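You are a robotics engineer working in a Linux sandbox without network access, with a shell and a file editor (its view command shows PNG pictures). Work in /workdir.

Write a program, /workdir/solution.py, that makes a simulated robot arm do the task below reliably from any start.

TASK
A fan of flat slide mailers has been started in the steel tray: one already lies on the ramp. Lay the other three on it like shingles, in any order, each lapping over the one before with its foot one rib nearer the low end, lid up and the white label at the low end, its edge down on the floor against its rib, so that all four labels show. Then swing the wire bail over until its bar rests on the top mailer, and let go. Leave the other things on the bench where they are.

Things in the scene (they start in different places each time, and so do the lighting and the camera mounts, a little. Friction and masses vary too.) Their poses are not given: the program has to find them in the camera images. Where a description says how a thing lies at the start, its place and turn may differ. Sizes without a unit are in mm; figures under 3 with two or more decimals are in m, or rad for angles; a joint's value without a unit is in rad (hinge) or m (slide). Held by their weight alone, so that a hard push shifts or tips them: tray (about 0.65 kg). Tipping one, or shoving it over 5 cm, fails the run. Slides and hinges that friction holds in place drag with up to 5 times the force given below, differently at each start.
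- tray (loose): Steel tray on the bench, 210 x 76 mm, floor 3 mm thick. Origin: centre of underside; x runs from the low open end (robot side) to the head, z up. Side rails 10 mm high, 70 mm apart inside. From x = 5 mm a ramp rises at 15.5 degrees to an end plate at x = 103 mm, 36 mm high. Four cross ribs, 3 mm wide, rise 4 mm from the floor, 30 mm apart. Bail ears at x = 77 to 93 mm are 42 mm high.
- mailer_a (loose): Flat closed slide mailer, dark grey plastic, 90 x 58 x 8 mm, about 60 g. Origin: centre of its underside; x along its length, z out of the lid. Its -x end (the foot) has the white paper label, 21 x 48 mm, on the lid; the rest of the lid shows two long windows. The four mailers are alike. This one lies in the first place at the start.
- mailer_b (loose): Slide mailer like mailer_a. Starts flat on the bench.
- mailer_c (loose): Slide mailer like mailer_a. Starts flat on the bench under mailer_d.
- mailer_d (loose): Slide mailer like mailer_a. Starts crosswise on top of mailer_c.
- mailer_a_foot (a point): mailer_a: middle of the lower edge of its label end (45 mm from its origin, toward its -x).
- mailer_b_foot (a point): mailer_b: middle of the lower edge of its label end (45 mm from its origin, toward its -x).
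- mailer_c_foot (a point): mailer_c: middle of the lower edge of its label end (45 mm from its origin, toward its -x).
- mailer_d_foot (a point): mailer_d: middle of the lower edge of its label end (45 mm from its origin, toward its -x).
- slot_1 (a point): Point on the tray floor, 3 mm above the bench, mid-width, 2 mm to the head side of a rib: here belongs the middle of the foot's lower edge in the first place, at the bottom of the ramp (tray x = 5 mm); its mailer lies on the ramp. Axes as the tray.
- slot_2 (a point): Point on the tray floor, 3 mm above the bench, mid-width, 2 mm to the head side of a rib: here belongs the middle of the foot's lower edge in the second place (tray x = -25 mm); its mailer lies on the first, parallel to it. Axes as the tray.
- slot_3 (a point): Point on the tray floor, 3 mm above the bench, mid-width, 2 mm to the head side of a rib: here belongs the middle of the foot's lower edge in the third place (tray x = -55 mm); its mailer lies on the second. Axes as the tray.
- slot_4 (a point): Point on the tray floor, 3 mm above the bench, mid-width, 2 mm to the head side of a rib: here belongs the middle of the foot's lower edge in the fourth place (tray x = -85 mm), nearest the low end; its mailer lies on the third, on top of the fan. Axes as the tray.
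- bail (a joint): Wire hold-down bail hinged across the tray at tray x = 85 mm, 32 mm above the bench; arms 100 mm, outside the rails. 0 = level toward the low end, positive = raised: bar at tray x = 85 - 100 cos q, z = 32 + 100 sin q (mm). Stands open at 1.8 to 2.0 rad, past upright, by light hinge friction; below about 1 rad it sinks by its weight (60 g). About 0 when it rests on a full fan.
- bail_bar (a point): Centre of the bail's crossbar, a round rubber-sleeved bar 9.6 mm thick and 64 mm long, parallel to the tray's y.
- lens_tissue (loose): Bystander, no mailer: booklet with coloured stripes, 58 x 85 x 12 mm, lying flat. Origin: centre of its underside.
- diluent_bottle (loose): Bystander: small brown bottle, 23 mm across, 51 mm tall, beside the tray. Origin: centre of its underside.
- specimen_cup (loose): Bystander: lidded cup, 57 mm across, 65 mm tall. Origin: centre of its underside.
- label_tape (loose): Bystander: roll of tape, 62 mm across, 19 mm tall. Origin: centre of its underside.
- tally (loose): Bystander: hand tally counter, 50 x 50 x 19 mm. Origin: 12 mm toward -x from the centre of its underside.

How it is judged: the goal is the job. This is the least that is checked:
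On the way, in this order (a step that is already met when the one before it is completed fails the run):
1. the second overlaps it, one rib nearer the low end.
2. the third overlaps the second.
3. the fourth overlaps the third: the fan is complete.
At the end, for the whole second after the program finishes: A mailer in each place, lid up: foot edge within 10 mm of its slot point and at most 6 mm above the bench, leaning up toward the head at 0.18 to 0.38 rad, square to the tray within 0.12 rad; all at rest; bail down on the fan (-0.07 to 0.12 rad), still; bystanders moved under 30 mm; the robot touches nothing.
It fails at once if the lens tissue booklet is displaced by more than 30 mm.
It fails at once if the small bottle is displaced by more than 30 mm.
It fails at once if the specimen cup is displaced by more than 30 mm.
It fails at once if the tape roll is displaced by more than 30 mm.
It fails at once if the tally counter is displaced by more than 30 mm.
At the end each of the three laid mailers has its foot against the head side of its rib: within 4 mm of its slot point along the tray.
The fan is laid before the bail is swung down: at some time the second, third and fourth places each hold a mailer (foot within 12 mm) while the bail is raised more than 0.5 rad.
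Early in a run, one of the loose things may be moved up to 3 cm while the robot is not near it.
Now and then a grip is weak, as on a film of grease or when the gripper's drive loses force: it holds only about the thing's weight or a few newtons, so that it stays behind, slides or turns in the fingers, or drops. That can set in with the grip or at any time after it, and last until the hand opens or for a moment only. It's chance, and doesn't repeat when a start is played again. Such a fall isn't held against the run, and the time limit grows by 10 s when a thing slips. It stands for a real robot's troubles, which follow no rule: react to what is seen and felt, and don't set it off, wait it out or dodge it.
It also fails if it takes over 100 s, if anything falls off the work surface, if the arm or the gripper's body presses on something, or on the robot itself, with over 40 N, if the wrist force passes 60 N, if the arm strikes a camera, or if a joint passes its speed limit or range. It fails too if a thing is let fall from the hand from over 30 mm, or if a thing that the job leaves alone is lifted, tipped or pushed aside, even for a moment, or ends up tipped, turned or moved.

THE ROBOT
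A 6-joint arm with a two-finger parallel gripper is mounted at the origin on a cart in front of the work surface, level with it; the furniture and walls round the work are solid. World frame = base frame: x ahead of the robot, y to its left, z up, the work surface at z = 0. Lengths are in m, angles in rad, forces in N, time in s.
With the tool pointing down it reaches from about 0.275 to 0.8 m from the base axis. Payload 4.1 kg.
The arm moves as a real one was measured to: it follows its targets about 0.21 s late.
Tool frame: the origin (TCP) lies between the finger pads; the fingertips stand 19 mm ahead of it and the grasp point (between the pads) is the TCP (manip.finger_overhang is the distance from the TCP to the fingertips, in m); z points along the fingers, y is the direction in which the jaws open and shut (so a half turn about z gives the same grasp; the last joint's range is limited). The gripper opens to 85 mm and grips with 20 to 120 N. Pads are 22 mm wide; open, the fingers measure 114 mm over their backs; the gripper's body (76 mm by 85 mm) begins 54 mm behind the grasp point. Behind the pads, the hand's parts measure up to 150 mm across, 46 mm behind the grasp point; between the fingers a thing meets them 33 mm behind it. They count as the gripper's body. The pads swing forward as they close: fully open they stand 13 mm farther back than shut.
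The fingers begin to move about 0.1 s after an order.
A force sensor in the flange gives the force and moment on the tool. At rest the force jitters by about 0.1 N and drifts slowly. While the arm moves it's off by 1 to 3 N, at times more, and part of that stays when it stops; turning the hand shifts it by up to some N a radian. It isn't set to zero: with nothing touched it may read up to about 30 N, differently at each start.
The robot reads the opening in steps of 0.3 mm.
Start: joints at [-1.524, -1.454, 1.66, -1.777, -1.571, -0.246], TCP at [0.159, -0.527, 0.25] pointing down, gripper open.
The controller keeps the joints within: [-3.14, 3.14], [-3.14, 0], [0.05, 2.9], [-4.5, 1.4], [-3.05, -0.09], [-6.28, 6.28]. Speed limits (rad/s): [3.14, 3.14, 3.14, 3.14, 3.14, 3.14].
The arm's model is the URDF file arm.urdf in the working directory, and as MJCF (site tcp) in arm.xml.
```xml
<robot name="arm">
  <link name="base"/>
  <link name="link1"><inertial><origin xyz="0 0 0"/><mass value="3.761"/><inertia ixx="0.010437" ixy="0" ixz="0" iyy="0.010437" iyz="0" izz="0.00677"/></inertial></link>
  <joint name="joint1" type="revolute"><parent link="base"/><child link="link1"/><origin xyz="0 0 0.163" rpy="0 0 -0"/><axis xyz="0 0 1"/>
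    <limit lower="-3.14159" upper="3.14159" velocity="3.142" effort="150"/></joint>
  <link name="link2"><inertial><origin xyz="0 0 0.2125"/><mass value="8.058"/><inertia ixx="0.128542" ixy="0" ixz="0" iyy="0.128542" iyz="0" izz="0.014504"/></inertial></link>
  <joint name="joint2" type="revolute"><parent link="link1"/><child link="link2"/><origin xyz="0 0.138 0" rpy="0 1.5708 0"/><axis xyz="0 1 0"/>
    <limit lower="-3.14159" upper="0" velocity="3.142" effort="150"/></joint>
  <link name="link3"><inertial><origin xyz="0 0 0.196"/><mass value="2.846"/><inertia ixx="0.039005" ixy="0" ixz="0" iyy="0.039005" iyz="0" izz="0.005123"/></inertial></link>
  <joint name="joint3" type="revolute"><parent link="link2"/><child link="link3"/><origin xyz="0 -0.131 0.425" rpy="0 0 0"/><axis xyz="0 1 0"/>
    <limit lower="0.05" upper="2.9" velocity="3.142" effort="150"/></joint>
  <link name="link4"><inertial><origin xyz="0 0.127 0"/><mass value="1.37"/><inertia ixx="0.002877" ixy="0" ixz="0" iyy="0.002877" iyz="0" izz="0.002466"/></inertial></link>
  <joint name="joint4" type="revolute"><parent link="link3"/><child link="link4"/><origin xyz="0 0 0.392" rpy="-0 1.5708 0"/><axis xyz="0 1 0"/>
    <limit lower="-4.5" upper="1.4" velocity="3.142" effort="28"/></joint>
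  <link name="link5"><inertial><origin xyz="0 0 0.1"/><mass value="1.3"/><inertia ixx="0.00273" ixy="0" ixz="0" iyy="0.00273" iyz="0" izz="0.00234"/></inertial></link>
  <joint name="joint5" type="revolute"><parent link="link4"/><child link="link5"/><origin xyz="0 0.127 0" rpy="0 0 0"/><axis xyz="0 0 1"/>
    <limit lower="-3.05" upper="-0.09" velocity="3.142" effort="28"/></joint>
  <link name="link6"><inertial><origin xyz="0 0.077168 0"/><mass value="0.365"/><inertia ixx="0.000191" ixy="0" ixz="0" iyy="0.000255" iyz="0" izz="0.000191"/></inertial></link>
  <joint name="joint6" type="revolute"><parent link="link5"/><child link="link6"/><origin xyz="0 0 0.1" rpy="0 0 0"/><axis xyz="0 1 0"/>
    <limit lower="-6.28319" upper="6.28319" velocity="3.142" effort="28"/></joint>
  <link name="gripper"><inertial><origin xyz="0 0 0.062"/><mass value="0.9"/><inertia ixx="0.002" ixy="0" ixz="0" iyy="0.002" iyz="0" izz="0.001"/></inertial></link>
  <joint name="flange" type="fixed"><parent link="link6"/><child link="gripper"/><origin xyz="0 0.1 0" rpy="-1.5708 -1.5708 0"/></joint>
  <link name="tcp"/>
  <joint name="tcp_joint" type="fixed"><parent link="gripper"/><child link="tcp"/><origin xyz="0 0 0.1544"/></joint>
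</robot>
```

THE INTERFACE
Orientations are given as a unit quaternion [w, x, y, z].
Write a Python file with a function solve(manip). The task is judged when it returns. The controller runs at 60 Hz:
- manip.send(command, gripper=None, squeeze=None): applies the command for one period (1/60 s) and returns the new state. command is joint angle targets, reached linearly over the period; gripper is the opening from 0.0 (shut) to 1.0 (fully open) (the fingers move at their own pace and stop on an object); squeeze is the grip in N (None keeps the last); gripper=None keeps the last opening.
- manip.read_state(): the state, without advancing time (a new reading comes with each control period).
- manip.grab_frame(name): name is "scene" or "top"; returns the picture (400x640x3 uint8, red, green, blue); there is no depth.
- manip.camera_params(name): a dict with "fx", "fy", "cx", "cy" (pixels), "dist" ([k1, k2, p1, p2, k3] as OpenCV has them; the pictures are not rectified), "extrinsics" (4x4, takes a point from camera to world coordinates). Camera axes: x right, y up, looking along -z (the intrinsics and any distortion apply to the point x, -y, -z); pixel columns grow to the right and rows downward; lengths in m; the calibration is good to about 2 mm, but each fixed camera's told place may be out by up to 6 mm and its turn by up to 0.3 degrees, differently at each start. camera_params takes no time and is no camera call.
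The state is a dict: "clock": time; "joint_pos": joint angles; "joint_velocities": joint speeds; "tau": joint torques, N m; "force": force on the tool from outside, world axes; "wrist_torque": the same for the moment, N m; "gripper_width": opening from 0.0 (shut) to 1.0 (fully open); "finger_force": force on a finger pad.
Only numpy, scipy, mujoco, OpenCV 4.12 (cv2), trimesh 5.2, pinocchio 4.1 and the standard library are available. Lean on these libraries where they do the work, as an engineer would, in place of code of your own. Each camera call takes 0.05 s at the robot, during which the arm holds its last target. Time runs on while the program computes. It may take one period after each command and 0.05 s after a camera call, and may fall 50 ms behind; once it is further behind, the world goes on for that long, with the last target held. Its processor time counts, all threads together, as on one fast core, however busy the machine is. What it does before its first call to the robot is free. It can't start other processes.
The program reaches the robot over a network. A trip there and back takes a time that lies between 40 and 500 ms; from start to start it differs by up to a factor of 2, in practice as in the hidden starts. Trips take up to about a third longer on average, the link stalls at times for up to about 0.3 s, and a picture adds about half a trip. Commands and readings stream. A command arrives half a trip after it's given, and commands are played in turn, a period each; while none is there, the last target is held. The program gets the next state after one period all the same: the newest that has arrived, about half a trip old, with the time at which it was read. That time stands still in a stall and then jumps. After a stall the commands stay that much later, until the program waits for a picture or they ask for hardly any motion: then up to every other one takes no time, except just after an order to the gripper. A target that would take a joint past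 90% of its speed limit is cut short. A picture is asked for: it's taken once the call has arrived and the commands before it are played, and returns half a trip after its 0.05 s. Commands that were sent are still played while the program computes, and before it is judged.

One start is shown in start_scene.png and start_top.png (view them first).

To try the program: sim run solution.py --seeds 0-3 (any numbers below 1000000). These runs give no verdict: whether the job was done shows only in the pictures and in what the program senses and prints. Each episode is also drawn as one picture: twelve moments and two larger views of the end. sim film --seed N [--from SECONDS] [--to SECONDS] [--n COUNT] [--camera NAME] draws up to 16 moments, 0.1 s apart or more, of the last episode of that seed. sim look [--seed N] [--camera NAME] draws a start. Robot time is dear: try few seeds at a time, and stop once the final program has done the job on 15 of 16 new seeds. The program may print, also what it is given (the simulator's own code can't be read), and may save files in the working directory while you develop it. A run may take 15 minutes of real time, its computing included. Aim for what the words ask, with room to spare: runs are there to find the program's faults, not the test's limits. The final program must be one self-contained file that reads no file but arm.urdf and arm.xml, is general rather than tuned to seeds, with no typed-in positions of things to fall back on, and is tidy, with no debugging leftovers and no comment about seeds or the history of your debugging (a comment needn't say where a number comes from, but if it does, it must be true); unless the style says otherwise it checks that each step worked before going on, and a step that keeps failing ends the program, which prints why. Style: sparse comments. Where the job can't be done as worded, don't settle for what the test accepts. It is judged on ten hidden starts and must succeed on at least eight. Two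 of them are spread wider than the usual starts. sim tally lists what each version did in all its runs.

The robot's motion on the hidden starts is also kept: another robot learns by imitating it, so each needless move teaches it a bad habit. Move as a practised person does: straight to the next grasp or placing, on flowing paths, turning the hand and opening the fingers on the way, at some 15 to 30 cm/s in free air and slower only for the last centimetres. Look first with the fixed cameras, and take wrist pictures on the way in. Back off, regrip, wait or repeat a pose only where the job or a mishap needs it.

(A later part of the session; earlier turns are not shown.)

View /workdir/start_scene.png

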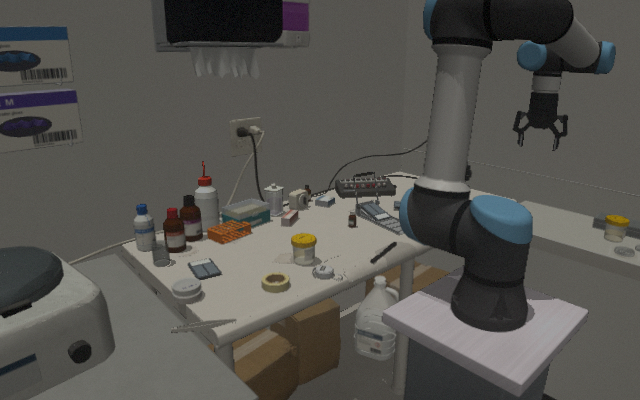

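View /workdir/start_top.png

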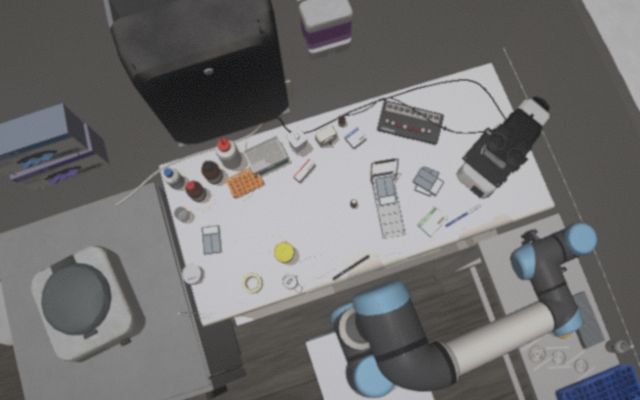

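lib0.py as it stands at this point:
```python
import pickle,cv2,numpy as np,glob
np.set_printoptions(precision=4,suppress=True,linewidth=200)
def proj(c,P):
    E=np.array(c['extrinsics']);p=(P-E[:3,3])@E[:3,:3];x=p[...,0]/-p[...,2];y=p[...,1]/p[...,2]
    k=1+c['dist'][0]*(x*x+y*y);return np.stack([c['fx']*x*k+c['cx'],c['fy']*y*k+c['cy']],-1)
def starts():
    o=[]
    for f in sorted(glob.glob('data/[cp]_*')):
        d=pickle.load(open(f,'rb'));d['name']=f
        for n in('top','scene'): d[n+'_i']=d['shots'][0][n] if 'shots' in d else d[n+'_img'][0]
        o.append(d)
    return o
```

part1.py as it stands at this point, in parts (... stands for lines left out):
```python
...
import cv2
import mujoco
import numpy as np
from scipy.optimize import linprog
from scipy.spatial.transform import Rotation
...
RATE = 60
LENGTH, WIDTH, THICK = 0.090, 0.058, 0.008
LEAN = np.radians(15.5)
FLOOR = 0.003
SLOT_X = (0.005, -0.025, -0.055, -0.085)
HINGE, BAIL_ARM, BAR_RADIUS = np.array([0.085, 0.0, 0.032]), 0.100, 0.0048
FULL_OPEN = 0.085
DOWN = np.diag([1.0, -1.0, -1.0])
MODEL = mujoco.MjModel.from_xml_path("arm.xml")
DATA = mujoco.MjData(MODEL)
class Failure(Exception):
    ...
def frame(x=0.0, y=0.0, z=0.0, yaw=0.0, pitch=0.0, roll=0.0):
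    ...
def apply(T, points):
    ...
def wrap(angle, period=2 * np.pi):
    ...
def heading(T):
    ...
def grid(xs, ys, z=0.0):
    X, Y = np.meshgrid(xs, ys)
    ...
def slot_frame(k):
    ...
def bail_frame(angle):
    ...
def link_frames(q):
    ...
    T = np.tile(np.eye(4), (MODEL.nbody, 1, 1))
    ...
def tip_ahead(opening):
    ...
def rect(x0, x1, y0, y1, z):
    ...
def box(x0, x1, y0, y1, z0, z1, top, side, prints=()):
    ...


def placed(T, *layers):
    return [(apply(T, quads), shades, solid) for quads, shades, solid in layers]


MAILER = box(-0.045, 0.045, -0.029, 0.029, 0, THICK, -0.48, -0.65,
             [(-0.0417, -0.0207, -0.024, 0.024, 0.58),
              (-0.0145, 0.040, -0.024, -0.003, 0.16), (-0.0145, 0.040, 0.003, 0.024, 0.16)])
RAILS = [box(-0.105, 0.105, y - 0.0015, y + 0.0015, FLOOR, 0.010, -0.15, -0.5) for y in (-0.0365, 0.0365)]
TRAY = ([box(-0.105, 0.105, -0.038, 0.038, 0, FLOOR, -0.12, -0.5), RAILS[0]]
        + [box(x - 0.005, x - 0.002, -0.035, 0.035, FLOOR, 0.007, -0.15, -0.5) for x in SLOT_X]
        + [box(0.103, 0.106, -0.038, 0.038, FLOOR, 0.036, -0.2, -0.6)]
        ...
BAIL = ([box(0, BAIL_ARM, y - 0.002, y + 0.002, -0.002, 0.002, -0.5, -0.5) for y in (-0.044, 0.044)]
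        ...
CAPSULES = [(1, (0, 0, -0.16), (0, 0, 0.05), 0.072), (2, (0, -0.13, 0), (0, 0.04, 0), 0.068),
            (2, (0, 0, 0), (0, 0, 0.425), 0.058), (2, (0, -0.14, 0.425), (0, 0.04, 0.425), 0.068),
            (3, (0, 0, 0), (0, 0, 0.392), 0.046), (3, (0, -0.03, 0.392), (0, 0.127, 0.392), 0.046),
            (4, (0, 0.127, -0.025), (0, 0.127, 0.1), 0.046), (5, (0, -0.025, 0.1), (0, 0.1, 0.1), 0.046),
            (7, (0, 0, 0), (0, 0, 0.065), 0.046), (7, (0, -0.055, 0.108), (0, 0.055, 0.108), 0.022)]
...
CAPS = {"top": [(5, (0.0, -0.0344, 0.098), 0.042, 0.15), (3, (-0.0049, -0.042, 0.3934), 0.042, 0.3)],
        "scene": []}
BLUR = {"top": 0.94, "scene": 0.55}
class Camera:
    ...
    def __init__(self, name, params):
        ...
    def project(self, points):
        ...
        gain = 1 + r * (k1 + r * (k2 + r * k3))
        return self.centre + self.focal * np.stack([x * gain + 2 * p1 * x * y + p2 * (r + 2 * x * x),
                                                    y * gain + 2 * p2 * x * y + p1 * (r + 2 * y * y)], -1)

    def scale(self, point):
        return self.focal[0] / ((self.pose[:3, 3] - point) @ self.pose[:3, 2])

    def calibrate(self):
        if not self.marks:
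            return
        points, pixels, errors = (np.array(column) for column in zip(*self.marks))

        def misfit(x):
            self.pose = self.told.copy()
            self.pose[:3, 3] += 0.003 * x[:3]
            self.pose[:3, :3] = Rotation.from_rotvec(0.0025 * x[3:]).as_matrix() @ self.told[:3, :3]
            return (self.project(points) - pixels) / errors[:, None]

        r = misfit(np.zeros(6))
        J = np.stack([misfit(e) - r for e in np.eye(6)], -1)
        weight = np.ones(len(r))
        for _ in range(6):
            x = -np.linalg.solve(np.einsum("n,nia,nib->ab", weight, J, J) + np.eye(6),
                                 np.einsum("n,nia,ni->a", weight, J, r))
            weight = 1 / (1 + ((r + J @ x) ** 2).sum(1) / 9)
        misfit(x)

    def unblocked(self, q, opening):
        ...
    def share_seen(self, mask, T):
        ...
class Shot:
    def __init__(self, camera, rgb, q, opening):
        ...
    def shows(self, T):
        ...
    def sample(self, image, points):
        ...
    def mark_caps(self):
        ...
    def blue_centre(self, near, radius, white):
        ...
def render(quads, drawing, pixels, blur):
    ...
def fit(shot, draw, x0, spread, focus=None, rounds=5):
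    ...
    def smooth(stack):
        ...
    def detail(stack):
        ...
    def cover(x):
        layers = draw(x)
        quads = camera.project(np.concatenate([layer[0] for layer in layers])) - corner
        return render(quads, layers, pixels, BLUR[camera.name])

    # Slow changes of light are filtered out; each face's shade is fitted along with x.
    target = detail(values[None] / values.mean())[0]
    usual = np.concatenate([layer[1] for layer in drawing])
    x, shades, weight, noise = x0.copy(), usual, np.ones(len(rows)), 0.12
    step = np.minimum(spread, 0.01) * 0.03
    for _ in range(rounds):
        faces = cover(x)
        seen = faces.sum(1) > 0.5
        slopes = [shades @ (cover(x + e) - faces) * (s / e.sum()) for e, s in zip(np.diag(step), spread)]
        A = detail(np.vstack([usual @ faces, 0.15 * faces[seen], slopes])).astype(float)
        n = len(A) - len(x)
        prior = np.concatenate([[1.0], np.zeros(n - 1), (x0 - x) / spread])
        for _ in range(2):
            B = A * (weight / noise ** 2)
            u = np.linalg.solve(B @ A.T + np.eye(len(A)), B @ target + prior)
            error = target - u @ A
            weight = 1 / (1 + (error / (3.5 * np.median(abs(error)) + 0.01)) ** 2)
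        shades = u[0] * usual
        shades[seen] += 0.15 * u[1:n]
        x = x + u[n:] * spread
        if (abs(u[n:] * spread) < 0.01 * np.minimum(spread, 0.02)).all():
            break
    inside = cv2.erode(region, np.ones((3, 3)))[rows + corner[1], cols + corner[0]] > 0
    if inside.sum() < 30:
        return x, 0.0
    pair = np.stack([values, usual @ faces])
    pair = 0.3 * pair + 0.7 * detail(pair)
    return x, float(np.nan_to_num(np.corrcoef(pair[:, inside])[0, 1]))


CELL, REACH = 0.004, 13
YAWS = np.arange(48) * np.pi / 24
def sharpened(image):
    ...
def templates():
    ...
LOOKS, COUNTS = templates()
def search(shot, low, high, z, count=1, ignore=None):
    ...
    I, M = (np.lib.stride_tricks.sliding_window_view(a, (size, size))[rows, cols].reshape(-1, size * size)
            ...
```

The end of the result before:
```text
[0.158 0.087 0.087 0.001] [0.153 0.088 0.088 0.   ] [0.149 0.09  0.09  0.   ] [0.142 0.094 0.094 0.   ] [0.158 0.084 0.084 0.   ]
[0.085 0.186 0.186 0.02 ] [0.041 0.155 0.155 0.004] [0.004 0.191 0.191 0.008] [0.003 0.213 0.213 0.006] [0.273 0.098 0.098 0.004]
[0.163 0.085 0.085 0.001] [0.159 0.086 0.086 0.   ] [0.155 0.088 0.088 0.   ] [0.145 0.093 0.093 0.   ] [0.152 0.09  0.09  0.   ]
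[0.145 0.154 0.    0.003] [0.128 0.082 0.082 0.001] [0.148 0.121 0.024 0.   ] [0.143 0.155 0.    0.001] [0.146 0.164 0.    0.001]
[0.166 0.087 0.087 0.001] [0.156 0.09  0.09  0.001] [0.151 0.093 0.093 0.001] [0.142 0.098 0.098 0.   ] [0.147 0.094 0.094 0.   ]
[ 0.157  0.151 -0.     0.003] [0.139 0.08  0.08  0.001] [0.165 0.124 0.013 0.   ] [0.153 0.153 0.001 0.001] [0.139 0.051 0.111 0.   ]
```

```bash
cd /workdir; python3 - <<'E'
s=open('part1.py').read()
s=s.replace("pair = np.stack([values, usual @ faces])","pair = np.stack([values, (0.3 * usual * u[0] + 0.7 * shades) @ faces])")
s=s.replace("0.003, 0.024, 0.16)","0.003, 0.024, 0.2)").replace("-0.003, 0.16)","-0.003, 0.2)").replace("0.024, 0.58)","0.024, 0.54)")
s=s.replace("if inside.sum() < 30:","if inside.sum() < 30 or u[0] < 0.2:")
s=s.replace('''    def calibrate(self):''','''    def locate(self, pixel, z):
        """The point at height z that appears at the pixel."""
        point = np.array([0.5, 0.0, z])
        for _ in range(5):
            u = self.project(point + 0.001 * np.eye(3, 3, -1))
            point[:2] += 0.001 * np.linalg.solve((u[1:] - u[0]).T, pixel - u[0])
        return point

    def calibrate(self):''')
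open('part1.py','w').write(s)
E
cat > part2.py <<'E'


# ---------------------------------------------------------------- the bench

def surface(drawing, points):
    """Height of the highest top face of a drawing over each point."""
    height = np.zeros(points.shape[:-1])
    for quads, _, _ in drawing:
        origin, sides = quads[0, 0], quads[0, [1, 3]] - quads[0, 0]
        ab = (points[..., :2] - origin[:2]) @ np.linalg.inv(sides[:, :2])
        over = (abs(ab - 0.5) <= 0.5).all(-1)
        height = np.maximum(height, over * (origin[2] + ab @ sides[:, 2]))
    return height


def resting(x, y, yaw, drawing):
    """The frame of a mailer that lies at x, y, yaw on whatever the drawing has there."""
    local = grid(np.linspace(-0.043, 0.043, 44), np.linspace(-0.028, 0.028, 29)).reshape(-1, 3)
    ground = surface(drawing, apply(frame(x, y, 0, yaw), local))
    if not ground.any():
        return frame(x, y, 0, yaw)
    plane = np.column_stack([np.ones(len(local)), local[:, :2]])
    z, along, across = linprog([1, 0, 0], -plane, -ground, bounds=(None, None)).x
    return frame(x, y, z, yaw, np.arctan(along), np.arctan(across))


def distance(A, B):
    return np.linalg.norm(A[:2, 3] - B[:2, 3])


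class Mailer:
    """A mailer still to be laid, and the picture it was last seen in."""

    def __init__(self, T, shot, under=None):
        self.T, self.shot, self.under = T, shot, under


class Bench:
    """Where the tray, the bail and the mailers are."""

    GOOD = 0.88
    LOW, HIGH = (0.28, -0.50), (0.76, 0.46)

    def __init__(self, shot):
        self.fan, self.loose = [slot_frame(0)], []
        lids = self.lids(shot, self.LOW, self.HIGH, 12)
        self.find_tray(shot, lids)
        lids = [T for T in lids if (abs(apply(np.linalg.inv(self.tray), T[:3, 3])[:2]) > (0.125, 0.055)).any()]
        lids = [T for i, T in enumerate(lids) if all(distance(T, U) > 0.07 for U in lids[:i])][:2]
        if len(lids) < 2:
            raise Failure("can't find the single mailer and the crossed pair")
        below = [self.beneath(shot, T) for T in lids]
        pair = int(below[1][0] > below[0][0])
        lowest = Mailer(below[pair][1], None)
        self.loose = [Mailer(lids[1 - pair], shot), Mailer(lids[pair] @ frame(z=THICK), shot, lowest), lowest]

    @staticmethod
    def fit_mailer(shot, T, around=()):
        x, score = fit(shot, lambda p: [*around, *placed(frame(*p[:2]) @ T @ frame(yaw=p[2]), MAILER)],
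                       (0, 0, 0), (0.01, 0.01, 0.2), placed(T, MAILER))
        return frame(*x[:2]) @ T @ frame(yaw=x[2]), score

    def lids(self, shot, low, high, count):
        """Frames of the lids that show between low and high, best first, taken as lying on the bench."""
        fits = [self.fit_mailer(shot, frame(x, y, 0, yaw)) for _, x, y, yaw in search(shot, low, high, THICK, count)]
        return [T for T, score in sorted(fits, key=lambda f: -f[1]) if score > self.GOOD]

    @staticmethod
    def beneath(shot, T):
        """How strongly a second mailer shows under the one at T, and its frame."""
        score, x, y, yaw = search(shot, T[:2, 3] - 0.02, T[:2, 3] + 0.021, THICK, ignore=T)[0]
        return score, frame(x, y, 0, yaw)

    def drawing(self, tray=None, bail=None, fan=None):
        layers = TRAY + [layer for T in (self.fan if fan is None else fan) for layer in placed(T, MAILER)]
        return placed(self.tray if tray is None else tray,
                      *layers, *placed(bail_frame(self.bail if bail is None else bail), *BAIL))

    def solids(self, without=None):
        """Everything that a mailer or a fingertip could come down on."""
        others = [m.T for m in self.loose if m is not without and (without is None or m.under is not without)]
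        return self.drawing()[:-len(BAIL)] + [layer for T in others for layer in placed(T, MAILER)]

    def find_tray(self, shot, lids):
        best = 0.0
        for lid in lids:
            if abs(wrap(heading(lid))) > 1.2:
                continue
            centre = shot.camera.locate(shot.camera.project(apply(lid, (0, 0, THICK))), 0.023)
            tray = frame(*centre[:2], 0, heading(lid)) @ frame(-0.046)
            tray, score = self.fit_tray(shot, tray, 1.9)
            if score > best:
                self.tray, best = tray, score
        if best < 0.7:
            raise Failure("can't find the tray")
        self.find_bail(shot, np.arange(1.7, 2.11, 0.05))

    def fit_tray(self, shot, tray, bail):
        x, score = fit(shot, lambda p: self.drawing(tray @ frame(*p[:2], 0, p[2]), bail), (0, 0, 0),
                       (0.005, 0.005, 0.05), placed(tray, TRAY[0], *placed(slot_frame(0), MAILER)))
        return tray @ frame(*x[:2], 0, x[2]), score

    def find_bail(self, shot, angles):
        """Pick the angle at which the dark bar stands out most, then refine it."""
        strip = grid(np.array([-0.009, 0, 0.009]), np.linspace(-0.028, 0.028, 15))
        strength = []
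        for angle in angles:
            bar = apply(self.tray @ bail_frame(angle), (0, 0, 0))
            before, on, after = shot.sample(shot.grey, apply(frame(*bar, heading(self.tray)), strip)).T
            strength.append(np.median(before + after - 3 * on))
        angle = angles[np.argmax(strength)]
        x, _ = fit(shot, lambda p: placed(self.tray @ bail_frame(p[0]), *BAIL), [angle], [0.05],
                   placed(self.tray @ bail_frame(angle), *BAIL[2:]))
        self.bail = x[0]

    def refit(self, mailer, shot, T):
        """Fit a loose mailer that lies about at T, resting on what is under it."""
        solids = self.solids(mailer)
        around = placed(mailer.under.T, MAILER) if mailer.under else ()
        for _ in range(2):
            pixel = shot.camera.project(apply(T, (0, 0, THICK)))
            height = T[2, 3]
            x, y, _ = shot.camera.locate(pixel, resting(*T[:2, 3], heading(T), solids)[2, 3] + THICK)
            T, score = self.fit_mailer(shot, resting(x, y, heading(T), solids), around)
            if abs(T[2, 3] - height) < 0.001:
                break
        return T, score

    def track(self, mailer, shot, reach=0.04):
        """Find a loose mailer again within reach of where it was."""
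        was, lid_z = mailer.T, mailer.T[2, 3] + THICK
        taken = [m.T for m in self.loose if m is not mailer and m is not mailer.under]
        taken += [self.tray @ T for T in self.fan]
        low, high = np.maximum(was[:2, 3] - reach, self.LOW), np.minimum(was[:2, 3] + reach, self.HIGH)
        best, lower = self.GOOD, mailer.under and mailer.under.T
        for _, x, y, yaw in search(shot, low, high, lid_z, 1 + int(reach / 0.03)):
            T = frame(x, y, was[2, 3], yaw)
            if any(distance(T, U) < 0.012 and abs(wrap(yaw - heading(U))) < 0.2 for U in taken):
                continue
            if mailer.under and distance(T, was) > 0.006:
                mailer.under.T = self.beneath(shot, T)[1]
            T, score = self.refit(mailer, shot, T)
            if score > best and shot.shows(T) > 0.7:
                best, mailer.T, mailer.shot, lower = score, T, shot, mailer.under and mailer.under.T
            if mailer.under:
                mailer.under.T = lower
            if best > 0.94:
                break
        return mailer.shot is shot

    def on_top(self):
        return [m for m in self.loose if all(other.under is not m for other in self.loose)]

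    def check_fan(self, shot):
        """Refit the tray and the top mailer on it; False if that mailer is not in its place."""
        k = len(self.fan) - 1
        slot = slot_frame(k)

        def top(p):
            return frame(*p[3:5]) @ slot @ frame(yaw=p[5])

        x, _ = fit(shot, lambda p: self.drawing(self.tray @ frame(*p[:2], 0, p[2]), fan=self.fan[:k] + [top(p)]),
                   np.zeros(6), (0.005, 0.005, 0.05, 0.005, 0.005, 0.1),
                   placed(self.tray, TRAY[0], *placed(slot_frame(0), MAILER)), rounds=7)
        self.tray = self.tray @ frame(*x[:2], 0, x[2])
        _, score = self.fit_mailer(shot, self.tray @ top(x))
        self.fan[k] = top(x)
        foot = apply(top(x), (-LENGTH / 2, 0, 0)) - (SLOT_X[k], 0, FLOOR)
        print(f"place {k + 1}: foot {1000 * foot[0]:+.1f} mm along, {1000 * foot[1]:+.1f} mm across, "
              f"turned {x[5]:+.3f} rad, match {score:.2f}")
        return score > 0.8 and -0.004 < foot[0] < 0.003 and abs(foot[1]) < 0.007 and abs(x[5]) < 0.09

    def tall_near(self, shot, path):
        """Whether something dark or coloured, which may be tall, stands along the path."""
        points = (path[:, None, None] + grid(*[np.linspace(-0.07, 0.07, 15)] * 2, 0.03)).reshape(1, -1, 3)
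        points = points[:, np.linalg.norm(points[0, :, :2] - np.repeat(path[:, :2], 225, 0), axis=1) < 0.075]
        rgb = shot.sample(shot.rgb, points)[0].astype(float) + 1
        rgb /= np.median(rgb, 0)
        return bool(((rgb[:, 0] > 1.45 * rgb[:, 2]) & (shot.sample(shot.free, points)[0] > 0)).any())


# ---------------------------------------------------------------- the arm
# A hand pose is (x, y, z, tilt about x, tilt about y, yaw): the hand is turned, then tilted.

def hand_frame(pose):
    T = frame(*pose[:3], pose[5])
    T[:3, :3] = Rotation.from_rotvec([pose[3], pose[4], 0]).as_matrix() @ T[:3, :3]
    return T


def hand_pose(T, yaw_near, period=2 * np.pi):
    axis = np.cross((0, 0, 1), T[:3, 2])
    tilt = axis * np.arccos(np.clip(T[2, 2], -1, 1)) / (np.linalg.norm(axis) + 1e-12)
    yaw = heading(Rotation.from_rotvec(-tilt).as_matrix() @ T[:3, :3])
    return np.array([*T[:3, 3], *tilt[:2], yaw_near + wrap(yaw - yaw_near, period)])


def inverse(pose, q, rounds=2):
    T, J = hand_frame(pose), np.zeros((6, 6))
    for _ in range(rounds):
        link_frames(q)
        mujoco.mj_comPos(MODEL, DATA)
        mujoco.mj_jacSite(MODEL, DATA, J[:3], J[3:], 0)
        turn = Rotation.from_matrix(T[:3, :3] @ DOWN @ DATA.site_xmat[0].reshape(3, 3).T).as_rotvec()
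        change = J.T @ np.linalg.solve(J @ J.T + 1e-6 * np.eye(6), np.r_[T[:3, 3] - DATA.site_xpos[0], turn])
        q = q + change / max(1.0, 2 * abs(change).max())
    return q


def forward(q):
    return link_frames(q)[7] @ frame(z=0.1544, roll=np.pi)


def ease(t, start, duration):
    """Minimum-jerk progress from 0 to 1."""
    s = np.clip((t - start) / duration, 0, 1)
    return s ** 3 * (10 - 15 * s + 6 * s * s)


def cruise(t, start, duration, ramp=0.4):
    """Progress from 0 to 1 at an even speed between two smooth ramps."""
    ramp = min(ramp, duration / 2)

    def run_up(s):
        r = np.clip(s / ramp, 0, 1)
        return ramp * (r ** 3 - r ** 4 / 2) + np.maximum(s - ramp, 0)

    return (run_up(t - start) - run_up(t - start - duration + ramp)) / (duration - ramp)


def ticks(duration):
    return np.arange(1, int(np.ceil(duration * RATE)) + 1)[:, None] / RATE


def curve(a, bend, b, s):
    return (1 - s) ** 2 * a + 2 * s * (1 - s) * bend + s ** 2 * b


class Arm:
    SPEED, TURN_RATE, SQUEEZE = 0.30, 1.9, 20.0

    def __init__(self, manip):
        self.manip, self.state = manip, manip.read_state()
        self.q = np.array(self.state["joint_pos"], float)
        self.pose = hand_pose(forward(self.q), 0.0)
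        self.opening = FULL_OPEN

    @property
    def width(self):
        return self.state["gripper_width"] * FULL_OPEN

    def step(self, pose):
        self.pose, self.q = pose, inverse(pose, self.q)
        self.state = self.manip.send(self.q, self.opening / FULL_OPEN, self.SQUEEZE)

    def wait(self, duration, until=None):
        for _ in ticks(duration):
            if until and until():
                return True
            self.step(self.pose)
        return False

    def arrived(self):
        return np.linalg.norm(forward(self.state["joint_pos"])[:3, 3] - self.pose[:3]) < 0.0004

    def follow(self, poses, opening=None, alarm=None):
        """Play the poses. On an alarm, brake along the path and return False."""
        for i, pose in enumerate(poses):
            if opening is not None and i >= 0.3 * RATE:
                self.opening = opening
            self.step(pose)
            if alarm and alarm():
                self.alarmed_at = forward(self.state["joint_pos"])
                for at in i + np.cumsum(np.linspace(1, 0, 15)):
                    self.step(np.array([np.interp(at, np.arange(len(poses)), column) for column in poses.T]))
                return False
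        return True

    def route(self, goal, height, bend=None):
        """Rise to the height, cross and come down on the goal, as one flowing move."""
        start = self.pose
        bend = (start[:2] + goal[:2]) / 2 if bend is None else bend
        line = curve(start[:2], bend, goal[:2], np.linspace(0, 1, 30)[:, None])
        along = np.r_[0, np.cumsum(np.linalg.norm(np.diff(line, axis=0), axis=1) + 1e-9)]
        high, low = max(start[2], height), max(goal[2], height)
        rise, fall = (0.3 + 3.5 * dz if dz > 0.001 else 0.0 for dz in (high - start[2], low - goal[2]))
        crossing = 0.4 + max(np.hypot(along[-1], high - low) / self.SPEED, abs(goal[5] - start[5]) / self.TURN_RATE)
        end = 0.5 * rise + crossing + 0.45 * fall
        t = ticks(end)
        s = cruise(t, 0.5 * rise, crossing)
        poses = start + s * (goal - start)
        poses[:, :2] = np.column_stack([np.interp(s * along[-1], along, column) for column in line.T])
        poses[:, 2:3] = (start[2] + (high - start[2]) * ease(t, 0, rise + 1e-9) + (low - high) * s
                         + (goal[2] - low) * ease(t, end - fall - 1e-9, fall + 1e-9))
        poses[-1] = goal
        return poses


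# ---------------------------------------------------------------- the job

class Job:
    TIP_GAP = 0.001
    BAR_DEPTH = 0.007

    def __init__(self, manip):
        self.manip, self.arm = manip, Arm(manip)
        self.top, self.side = (Camera(name, manip.camera_params(name)) for name in ("top", "scene"))
        self.tie = None
        self.overview = self.look()
        self.bench = Bench(self.overview)
        self.unchecked = False

    def picture(self, camera):
        rgb = self.manip.grab_frame(camera.name)
        self.arm.state = self.manip.read_state()
        return Shot(camera, rgb, np.array(self.arm.state["joint_pos"]), self.arm.width)

    def look(self):
        self.latest = self.picture(self.top)
        self.latest.mark_caps()
        return self.latest

    # -- getting about

    def plan(self, goal, carrying=False):
        """A route that bows toward the base as far as the standing bail or the swing-in needs."""
        arm, bench = self.arm, self.bench
        start, end = arm.pose[:2], goal[:2]
        middle = (start + end) / 2
        if np.linalg.norm(end - start) > 0.15 and start[0] < bench.LOW[0]:
            middle = end * min(1.0, 0.42 / np.linalg.norm(end))
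        posts = apply(bench.tray, grid(np.linspace(HINGE[0], 0.13, 3), np.linspace(-0.045, 0.045, 5))).reshape(-1, 3)
        for pull in np.arange(0, 0.2, 0.02):
            bend = middle - pull * bench.tray[:2, 0]
            line = curve(start, bend, end, np.linspace(0, 1, 20)[:, None])
            room = np.linalg.norm(line[:, None] - posts[:, :2], axis=-1).min(1)
            if room.min() >= min(0.085, room[0] - 0.002, room[-1] - 0.002):
                break
        tall = bench.tall_near(self.overview, np.column_stack([line, np.zeros(len(line))]))
        return arm.route(goal, 0.105 if tall else 0.07, bend)

    def sees(self, pose, T):
        q = inverse(pose, self.arm.q, 10)
        return self.top.share_seen(self.top.unblocked(q, FULL_OPEN), T)

    def look_at(self, T, toward=None):
        """Take a top picture that shows T, from the spot that adds least to the way to `toward`."""
        here = self.arm.pose
        toward = here if toward is None else toward
        spots = [np.array([T[0, 3] + r * np.cos(a), T[1, 3] + r * np.sin(a), 0.115, 0, 0, toward[5]])
                 for r in np.arange(0.09, 0.3, 0.03) for a in np.arange(24) * np.pi / 12]
        bar = apply(self.bench.tray, HINGE)
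        spots = [p for p in spots if 0.33 < np.hypot(*p[:2]) < (0.5 if p[1] < -0.25 else 0.62)
                 and p[0] > 0.15 and p[0] < 0.56 and np.linalg.norm(p[:2] - bar[:2]) > 0.12]
        spots.sort(key=lambda p: np.linalg.norm(p[:2] - here[:2]) + 1.3 * np.linalg.norm(p[:2] - toward[:2]))
        if here[2] > 0.06 and self.sees(here, T) > 0.95 and here[0] > self.bench.LOW[0]:
            spots = []
        for spot in spots:
            share = np.linalg.norm(spot[:2] - here[:2])
            spot[5] = here[5] + (toward[5] - here[5]) * share / (share + np.linalg.norm(spot[:2] - toward[:2]))
            if self.sees(spot, T) > 0.95:
                self.arm.follow(self.plan(spot), FULL_OPEN)
                break
        self.arm.opening = FULL_OPEN
        self.arm.wait(0.35)
        return self.look()

    # -- mailers

    def grip_for(self, mailer):
        """The hand pose that takes a mailer by its long sides, and the mailer's frame in the hand."""
        T = mailer.T @ frame(z=tip_ahead(WIDTH) + self.TIP_GAP)
        T = T @ frame(z=self.finger_lift(T, self.bench.solids(mailer)))
        bearing = np.arctan2(T[1, 3], T[0, 3])
        slot = self.bench.tray @ slot_frame(len(self.bench.fan))
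        turn = wrap(heading(slot) - heading(T))
        poses = [hand_pose(T, heading(T) + n * np.pi, np.pi) for n in range(-3, 4)]
        poses = [p for p in poses if abs(p[5] - bearing) < 4.2 and abs(p[5] + turn) < 4.2]
        pose = min(poses, key=lambda p: abs(p[5] - self.arm.pose[5]))
        return pose, np.linalg.inv(hand_frame(pose)) @ mailer.T, turn

    @staticmethod
    def finger_lift(T, solids):
        """How much higher than T the hand must stay for its fingertips to clear the solids."""
        lift = 0.0
        for opening in np.linspace(WIDTH, FULL_OPEN, 6):
            across = opening / 2 + np.array([0.0005, 0.003, 0.0055, 0.008])
            tips = apply(T, grid(np.linspace(-0.012, 0.012, 13), np.r_[across, -across], -tip_ahead(opening)))
            lift = max(lift, (surface(solids, tips) + 0.0008 - tips[..., 2]).max())
        return lift

    def refresh(self, shot):
        for mailer in self.bench.on_top():
            if shot.shows(mailer.T) > 0.85 and not self.bench.track(mailer, shot):
                mailer.shot = None

    def find(self, mailer, reach=0.04):
        """Get a fresh sighting of a mailer on the way to it."""
        shot = self.look_at(mailer.T, self.grip_for(mailer)[0])
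        if self.bench.track(mailer, shot, reach) or self.bench.track(mailer, shot, 1.0):
            return
        for side in (0.2, -0.2):
            shot = self.look_at(frame(0.5, side))
            if self.bench.track(mailer, shot, 1.0):
                return
        raise Failure("a mailer is out of sight or lies lid down")

    def review_fan(self, shot):
        """Update the tray from a picture; a mailer that is not in its place becomes loose again."""
        bench = self.bench
        if self.unchecked:
            self.unchecked = False
            if not bench.check_fan(shot):
                stray = Mailer(bench.tray @ slot_frame(len(bench.fan) - 1), None)
                bench.fan.pop()
                bench.loose.append(stray)
                bench.track(stray, shot, 0.07)
                return stray
        else:
            tray, score = bench.fit_tray(shot, bench.tray, bench.bail)
            if score > 0.75 and distance(tray, bench.tray) < 0.004:
                bench.tray = tray
            else:
                centre = bench.tray[:2, 3]
                if len(bench.fan) == 1:
                    bench.find_tray(shot, bench.lids(shot, centre - 0.06, centre + 0.12, 4))
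        return None

    def fan_top(self):
        return self.bench.tray @ self.bench.fan[-1]

    def tie_cameras(self, shot=None):
        """Correct the side camera so that it sees the fan where the top camera does."""
        bench, side = self.bench, self.side
        if shot is not None and shot.shows(self.fan_top()) > 0.8:
            drawing, axes = bench.drawing(), side.pose[:3, :2]
            focus = placed(bench.tray, TRAY[0], *placed(slot_frame(0), MAILER))
            lid = apply(self.fan_top(), grid(np.linspace(-0.045, 0.045, 24), np.linspace(-0.029, 0.029, 12), THICK))
            label = (abs(np.linspace(-0.045, 0.045, 24) + 0.031) < 0.0105) & (np.arange(12) % 11 > 0)[:, None]
            shifts = grid(*[np.arange(-0.021, 0.022, 0.003)] * 2)[..., :2].reshape(-1, 2)
            start = max(shifts, key=lambda p: np.corrcoef(shot.sample(shot.grey, lid + axes @ p).ravel(),
                                                          label.ravel())[0, 1])
            x, score = fit(shot, lambda p: placed(frame(*axes @ p), *drawing), start, (0.005, 0.005), focus=placed(
                frame(*axes @ start), *focus))
            print('tie', x, score)
            if score > 0.6:
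                point = apply(self.fan_top(), (-0.02, 0, THICK))
                self.tie = self.top.project(point), point[2], side.project(point + axes @ x)
        if self.tie:
            top_pixel, z, side_pixel = self.tie
            side.marks = [(self.top.locate(top_pixel, z), side_pixel, 0.1)]
            side.calibrate()

    def pick(self, mailer):
        """Close on a mailer and check the fan meanwhile. Returns its frame in the hand, or None."""
        arm, bench = self.arm, self.bench
        if mailer.shot is not self.latest:
            self.find(mailer)
        pose, held, turn = self.grip_for(mailer)
        arm.follow(self.plan(pose), FULL_OPEN)
        arm.wait(0.3)
        arm.opening = WIDTH - 0.005
        arm.wait(0.1)
        shot = self.look()
        if shot.shows(self.fan_top()) > 0.8 and distance(mailer.T, bench.tray) > 0.12:
            side_shot = None if self.tie else self.picture(self.side)
            self.stray = self.review_fan(shot)
            if not self.stray:
                self.tie_cameras(side_shot)
        arm.wait(0.8, lambda: arm.width < WIDTH - 0.002 or arm.width < WIDTH + 0.002 and arm.state["finger_force"] > 8)
        if self.stray or abs(arm.width - WIDTH) > 0.002:
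            if not self.stray:
                print("the grip missed")
            self.release()
            mailer.shot = None
            return None
        bench.loose.remove(mailer)
        for other in bench.loose:
            if other is not mailer.under and shot.shows(other.T) > 0.85 and other in bench.on_top():
                pass
        return held, turn

    def release(self, opening=WIDTH + 0.012):
        self.arm.opening = opening
        self.arm.wait(0.2)

    def dropped(self):
        return self.arm.width < WIDTH - 0.003

    def held_as(self, held):
        """The mailer's frame in the hand as the side camera sees it, if it has slid or turned."""
        if not self.tie:
            return held
        shot = self.picture(self.side)
        T, fan = forward(shot.q) @ held, self.bench.drawing()[:-len(BAIL)]
        if shot.shows(T) < 0.4:
            return held

        def moved(p):
            return frame(z=0.004) @ frame(pitch=p[2]) @ frame(p[0], 0, p[1] - 0.004)

        def attempt(slide, pitch):
            start = (slide, 0, pitch)
            return fit(shot, lambda p: fan + placed(T @ moved(p), MAILER), start, (0.005, 0.002, 0.1),
                       placed(T @ moved(start), MAILER))

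        x, score = attempt(0, 0)
        print('held', x.round(4), round(score, 2), round(shot.shows(T), 2))
        return held

    def lay(self, mailer, held, turn):
        """Carry the mailer over and slide it down the fan against its rib. False if it fell."""
        arm, bench = self.arm, self.bench
        slot = bench.tray @ slot_frame(len(bench.fan))
        yaw = arm.pose[5] + turn

        def pose_at(up_slope, above):
            return hand_pose(slot @ frame(up_slope, 0, above) @ np.linalg.inv(held), yaw)

        if not arm.follow(self.plan(pose_at(0.012, 0.014)), alarm=self.dropped):
            return False
        arm.wait(0.35)
        held = self.held_as(held)
        self.refresh(self.look())
        if self.dropped():
            arm.alarmed_at = hand_frame(arm.pose)
            return False

        start, near, seated = arm.pose, pose_at(0.008, 0.0006), pose_at(0, 0.0006)
        push = np.r_[-bench.tray[:3, 0], 0, 0, 0]
        t = ticks(1.0)
        arm.follow(start + (near - start) * ease(t, 0, 0.45) + (seated - near) * ease(t, 0.3, 0.55)
                   + 0.002 * push * ease(t, 0.55, 0.45))
        arm.wait(1.0, arm.arrived)
        self.release()
        bench.fan.append(slot_frame(len(bench.fan)))
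        self.unchecked = True
        return True

    def lay_fan(self):
        bench, self.stray, mishaps = self.bench, None, 0
        while bench.loose:
            mailer, self.stray = self.stray or min(bench.on_top(), key=lambda m: (m.shot is not self.latest, m.T[1, 3])), None
            if len(bench.loose) == 3 and not mishaps:
                mailer.shot = None
            grip = self.pick(mailer)
            if grip and self.lay(mailer, *grip):
                continue
            mishaps += 1
            if mishaps > 5:
                raise Failure("mailers keep slipping or missing their place")
            if grip:
                print("the mailer slipped out")
                self.stray = mailer
                mailer.T = frame(*self.arm.alarmed_at[:2, 3], 0, heading(mailer.T))
                mailer.shot = mailer.under = None
                bench.loose.append(mailer)
                self.find(mailer, 0.1)

    # -- the bail

    def bar_pose(self, angle, above=0.0):
        """The hand across the bar, leaning like the fan."""
        bar = apply(bail_frame(angle), (0, 0, 0))
        back = tip_ahead(2 * BAR_RADIUS) - self.BAR_DEPTH + above
        T = self.bench.tray @ frame(*bar, pitch=LEAN) @ frame(z=back, yaw=np.pi / 2)
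        return hand_pose(T, self.arm.pose[5], np.pi)

    def close_bail(self):
        arm, bench = self.arm, self.bench
        start, goal, over = arm.pose, self.bar_pose(bench.bail), self.bar_pose(bench.bail, 0.03)
        t = ticks(1.7)
        path = start + (over - start) * cruise(t, 0.3, 1.0) + (goal - over) * ease(t, 1.15, 0.55)
        path[:, 2:3] = start[2] + (over[2] - start[2]) * ease(t, 0, 0.9) + (goal[2] - over[2]) * ease(t, 1.15, 0.55)
        arm.follow(path, 0.036)
        arm.wait(0.3)
        arm.opening = 0.004
        arm.wait(0.1)
        self.review_fan(self.look())
        arm.wait(1.0, lambda: arm.width < 0.006 or arm.state["finger_force"] > 8)
        lid = apply(np.linalg.inv(slot_frame(3)), [apply(bail_frame(a), (0, 0, 0)) for a in (0, 0.2)])[:, 2] - THICK
        last = np.interp(self.BAR_DEPTH + 0.0015, lid, (0, 0.2))
        t = ticks(1.6)
        arm.follow(np.array([self.bar_pose(a) for a in bench.bail + (last - bench.bail) * ease(t[:, 0], 0, 1.6)]))
        arm.wait(0.3)
        self.release(0.03)
        start, away = arm.pose, self.bar_pose(last, 0.07)
        arm.follow(start + (away - start) * ease(ticks(0.6), 0, 0.6))
        arm.wait(0.3)
        self.picture(self.side)
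        self.look()


def solve(manip):
    try:
        job = Job(manip)
        job.lay_fan()
        job.close_bail()
    except Failure as reason:
        print("Stopped:", reason)
E
cat > t4.py <<'E'
exec(open('part1.py').read()+open('part2.py').read())
from lib0 import starts
import time
Q0=np.array([-1.524096, -1.4535  ,  1.66, -1.777296, -1.5708  , -0.246096])
def overlay(s,dr,c,h=60,k=4):
    u=s.camera.project(c).astype(int);o=u-h;im=cv2.resize(cv2.copyMakeBorder(s.rgb,99,99,99,99,0)[o[1]+99:o[1]+99+2*h,o[0]+99:o[0]+99+2*h],None,fx=k,fy=k,interpolation=cv2.INTER_CUBIC)
    for l in dr:cv2.polylines(im,[(((s.camera.project(q)-o+.5)*k-.5)*16).astype(np.int32) for q in l[0][[0]+([5] if len(l[0])>5 else [])]],True,(255,0,0),1,cv2.LINE_AA,4)
    return im
if __name__=="__main__":
  ims=[]
  for d in starts():
    c=Camera('top',d['top']);s=Shot(c,d['top_i'],Q0,.085);s.mark_caps();t=time.process_time()
    b=Bench(s);t=time.process_time()-t
    F=[b.fit_mailer(s,frame(x,y,0,a))[1] for _,x,y,a in search(s,b.LOW,b.HIGH,THICK,12)]
    print(round(t,2),b.tray[:2,3],round(heading(b.tray),2),round(b.bail,3),round(b.fit_tray(s,b.tray,b.bail)[1],2),np.round([b.beneath(s,frame(*m.T[:2,3],0,heading(m.T)))[0] for m in b.loose[:2]],2),np.round([b.track(m,s) and b.refit(m,s,m.T)[1] for m in b.loose[:2]],2),np.round(F,2))
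    ims.append(np.hstack([overlay(s,b.drawing()[:1]+b.drawing()[-5:],apply(b.tray,(.04,0,0)),50,3),np.vstack([overlay(s,placed(m.T,MAILER)+(placed(m.under.T,MAILER) if m.under else []),m.T[:3,3],25,3) for m in b.loose[:2]])]))
  cv2.imwrite('m.png',np.vstack([np.hstack(ims[i:i+4]) for i in range(0,20,4)])[...,::-1])
E
OMP_NUM_THREADS=1 python3 t4.py
```

View /workdir/m.png

```text
0.38 [ 0.391 -0.256] 0.13 1.75 0.88 [0.57 0.58] [0.95 0.98] [0.98 0.97 0.62 0.72 0.91 0.85 0.86 0.79 0.72 0.79 0.69 0.71]
0.19 [ 0.4896 -0.1334] -0.12 1.987 0.88 [0.22 0.58] [0.98 0.98] [0.97 0.98 0.96 0.72 0.8  0.7  0.69 0.64 0.83 0.78 0.   0.  ]
0.24 [ 0.5555 -0.1434] -0.26 1.899 0.9 [0.34 0.62] [0.99 0.98] [0.99 0.98 0.97 0.89 0.76 0.83 0.63 0.72 0.82 0.71 0.81 0.8 ]
0.23 [ 0.5935 -0.3679] 1.03 1.95 0.96 [0.58 0.73] [0.96 0.98] [0.99 0.98 0.96 0.68 0.9  0.84 0.77 0.   0.72 0.71 0.79 0.7 ]
0.22 [ 0.4791 -0.2105] -0.03 1.805 0.92 [0.33 0.86] [0.99 0.98] [0.99 0.98 0.97 0.95 0.82 0.64 0.65 0.82 0.   0.67 0.69 0.  ]
0.2 [ 0.4887 -0.1392] -0.26 1.9 0.83 [0.3  0.66] [0.99 0.99] [0.99 0.98 0.95 0.91 0.68 0.   0.69 0.   0.78 0.85 0.79 0.54]
0.22 [ 0.5453 -0.1658] -0.26 1.969 0.89 [0.31 0.67] [0.99 0.99] [0.99 0.98 0.98 0.92 0.66 0.67 0.73 0.8  0.77 0.59 0.83 0.81]
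0.21 [0.4549 0.2802] 1.02 1.85 0.9 [0.53 0.83] [0.96 0.97] [0.99 0.96 0.96 0.66 0.78 0.63 0.84 0.81 0.8  0.82 0.66 0.  ]
0.26 [ 0.5483 -0.2744] 0.38 2.156 0.94 [0.53 0.72] [0.96 0.98] [0.95 0.98 0.98 0.76 0.86 0.68 0.8  0.71 0.   0.81 0.81 0.78]
0.25 [ 0.5437 -0.1184] 0.05 1.955 0.87 [0.24 0.73] [0.98 0.99] [0.97 0.97 0.98 0.64 0.87 0.74 0.7  0.79 0.75 0.   0.82 0.61]
0.23 [0.4544 0.3114] 0.05 2.05 0.91 [0.57 0.62] [0.97 0.99] [0.99 0.97 0.98 0.96 0.8  0.73 0.87 0.82 0.73 0.87 0.65 0.8 ]
0.26 [ 0.4755 -0.1943] -0.27 1.823 0.89 [0.39 0.52] [0.99 0.98] [0.99 0.98 0.95 0.   0.71 0.79 0.67 0.79 0.86 0.74 0.79 0.76]
0.24 [0.4904 0.2523] 0.11 1.75 0.95 [0.5  0.65] [0.95 0.98] [0.99 0.98 0.95 0.63 0.58 0.78 0.76 0.64 0.5  0.84 0.76 0.  ]
0.2 [ 0.4861 -0.123 ] -0.22 1.843 0.89 [0.44 0.62] [0.99 0.97] [0.99 0.96 0.97 0.94 0.66 0.8  0.86 0.76 0.8  0.65 0.79 0.8 ]
0.23 [ 0.5218 -0.0724] -0.26 1.858 0.86 [0.3 0.8] [0.99 0.99] [0.99 0.98 0.95 0.68 0.63 0.82 0.8  0.71 0.59 0.68 0.86 0.79]
0.23 [ 0.5096 -0.07  ] -0.23 1.883 0.89 [0.42 0.66] [0.98 0.99] [0.98 0.99 0.97 0.91 0.93 0.63 0.88 0.78 0.77 0.76 0.82 0.  ]
0.21 [ 0.5666 -0.1355] -0.13 1.825 0.92 [0.38 0.66] [0.99 0.99] [0.99 0.98 0.96 0.82 0.87 0.63 0.79 0.82 0.   0.76 0.87 0.78]
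0.21 [ 0.5735 -0.1353] 0.13 1.851 0.94 [0.43 0.84] [0.98 0.99] [0.99 0.98 0.98 0.91 0.8  0.86 0.64 0.72 0.   0.75 0.73 0.8 ]
0.28 [0.5428 0.2058] 1.16 2.049 0.94 [0.54 0.81] [0.97 0.98] [0.99 0.97 0.97 0.92 0.93 0.69 0.72 0.71 0.8  0.76 0.8  0.82]
0.2 [ 0.5575 -0.0879] -0.18 1.804 0.87 [0.29 0.62] [0.99 0.99] [0.99 0.98 0.97 0.83 0.71 0.91 0.64 0.75 0.77 0.   0.79 0.78]
```

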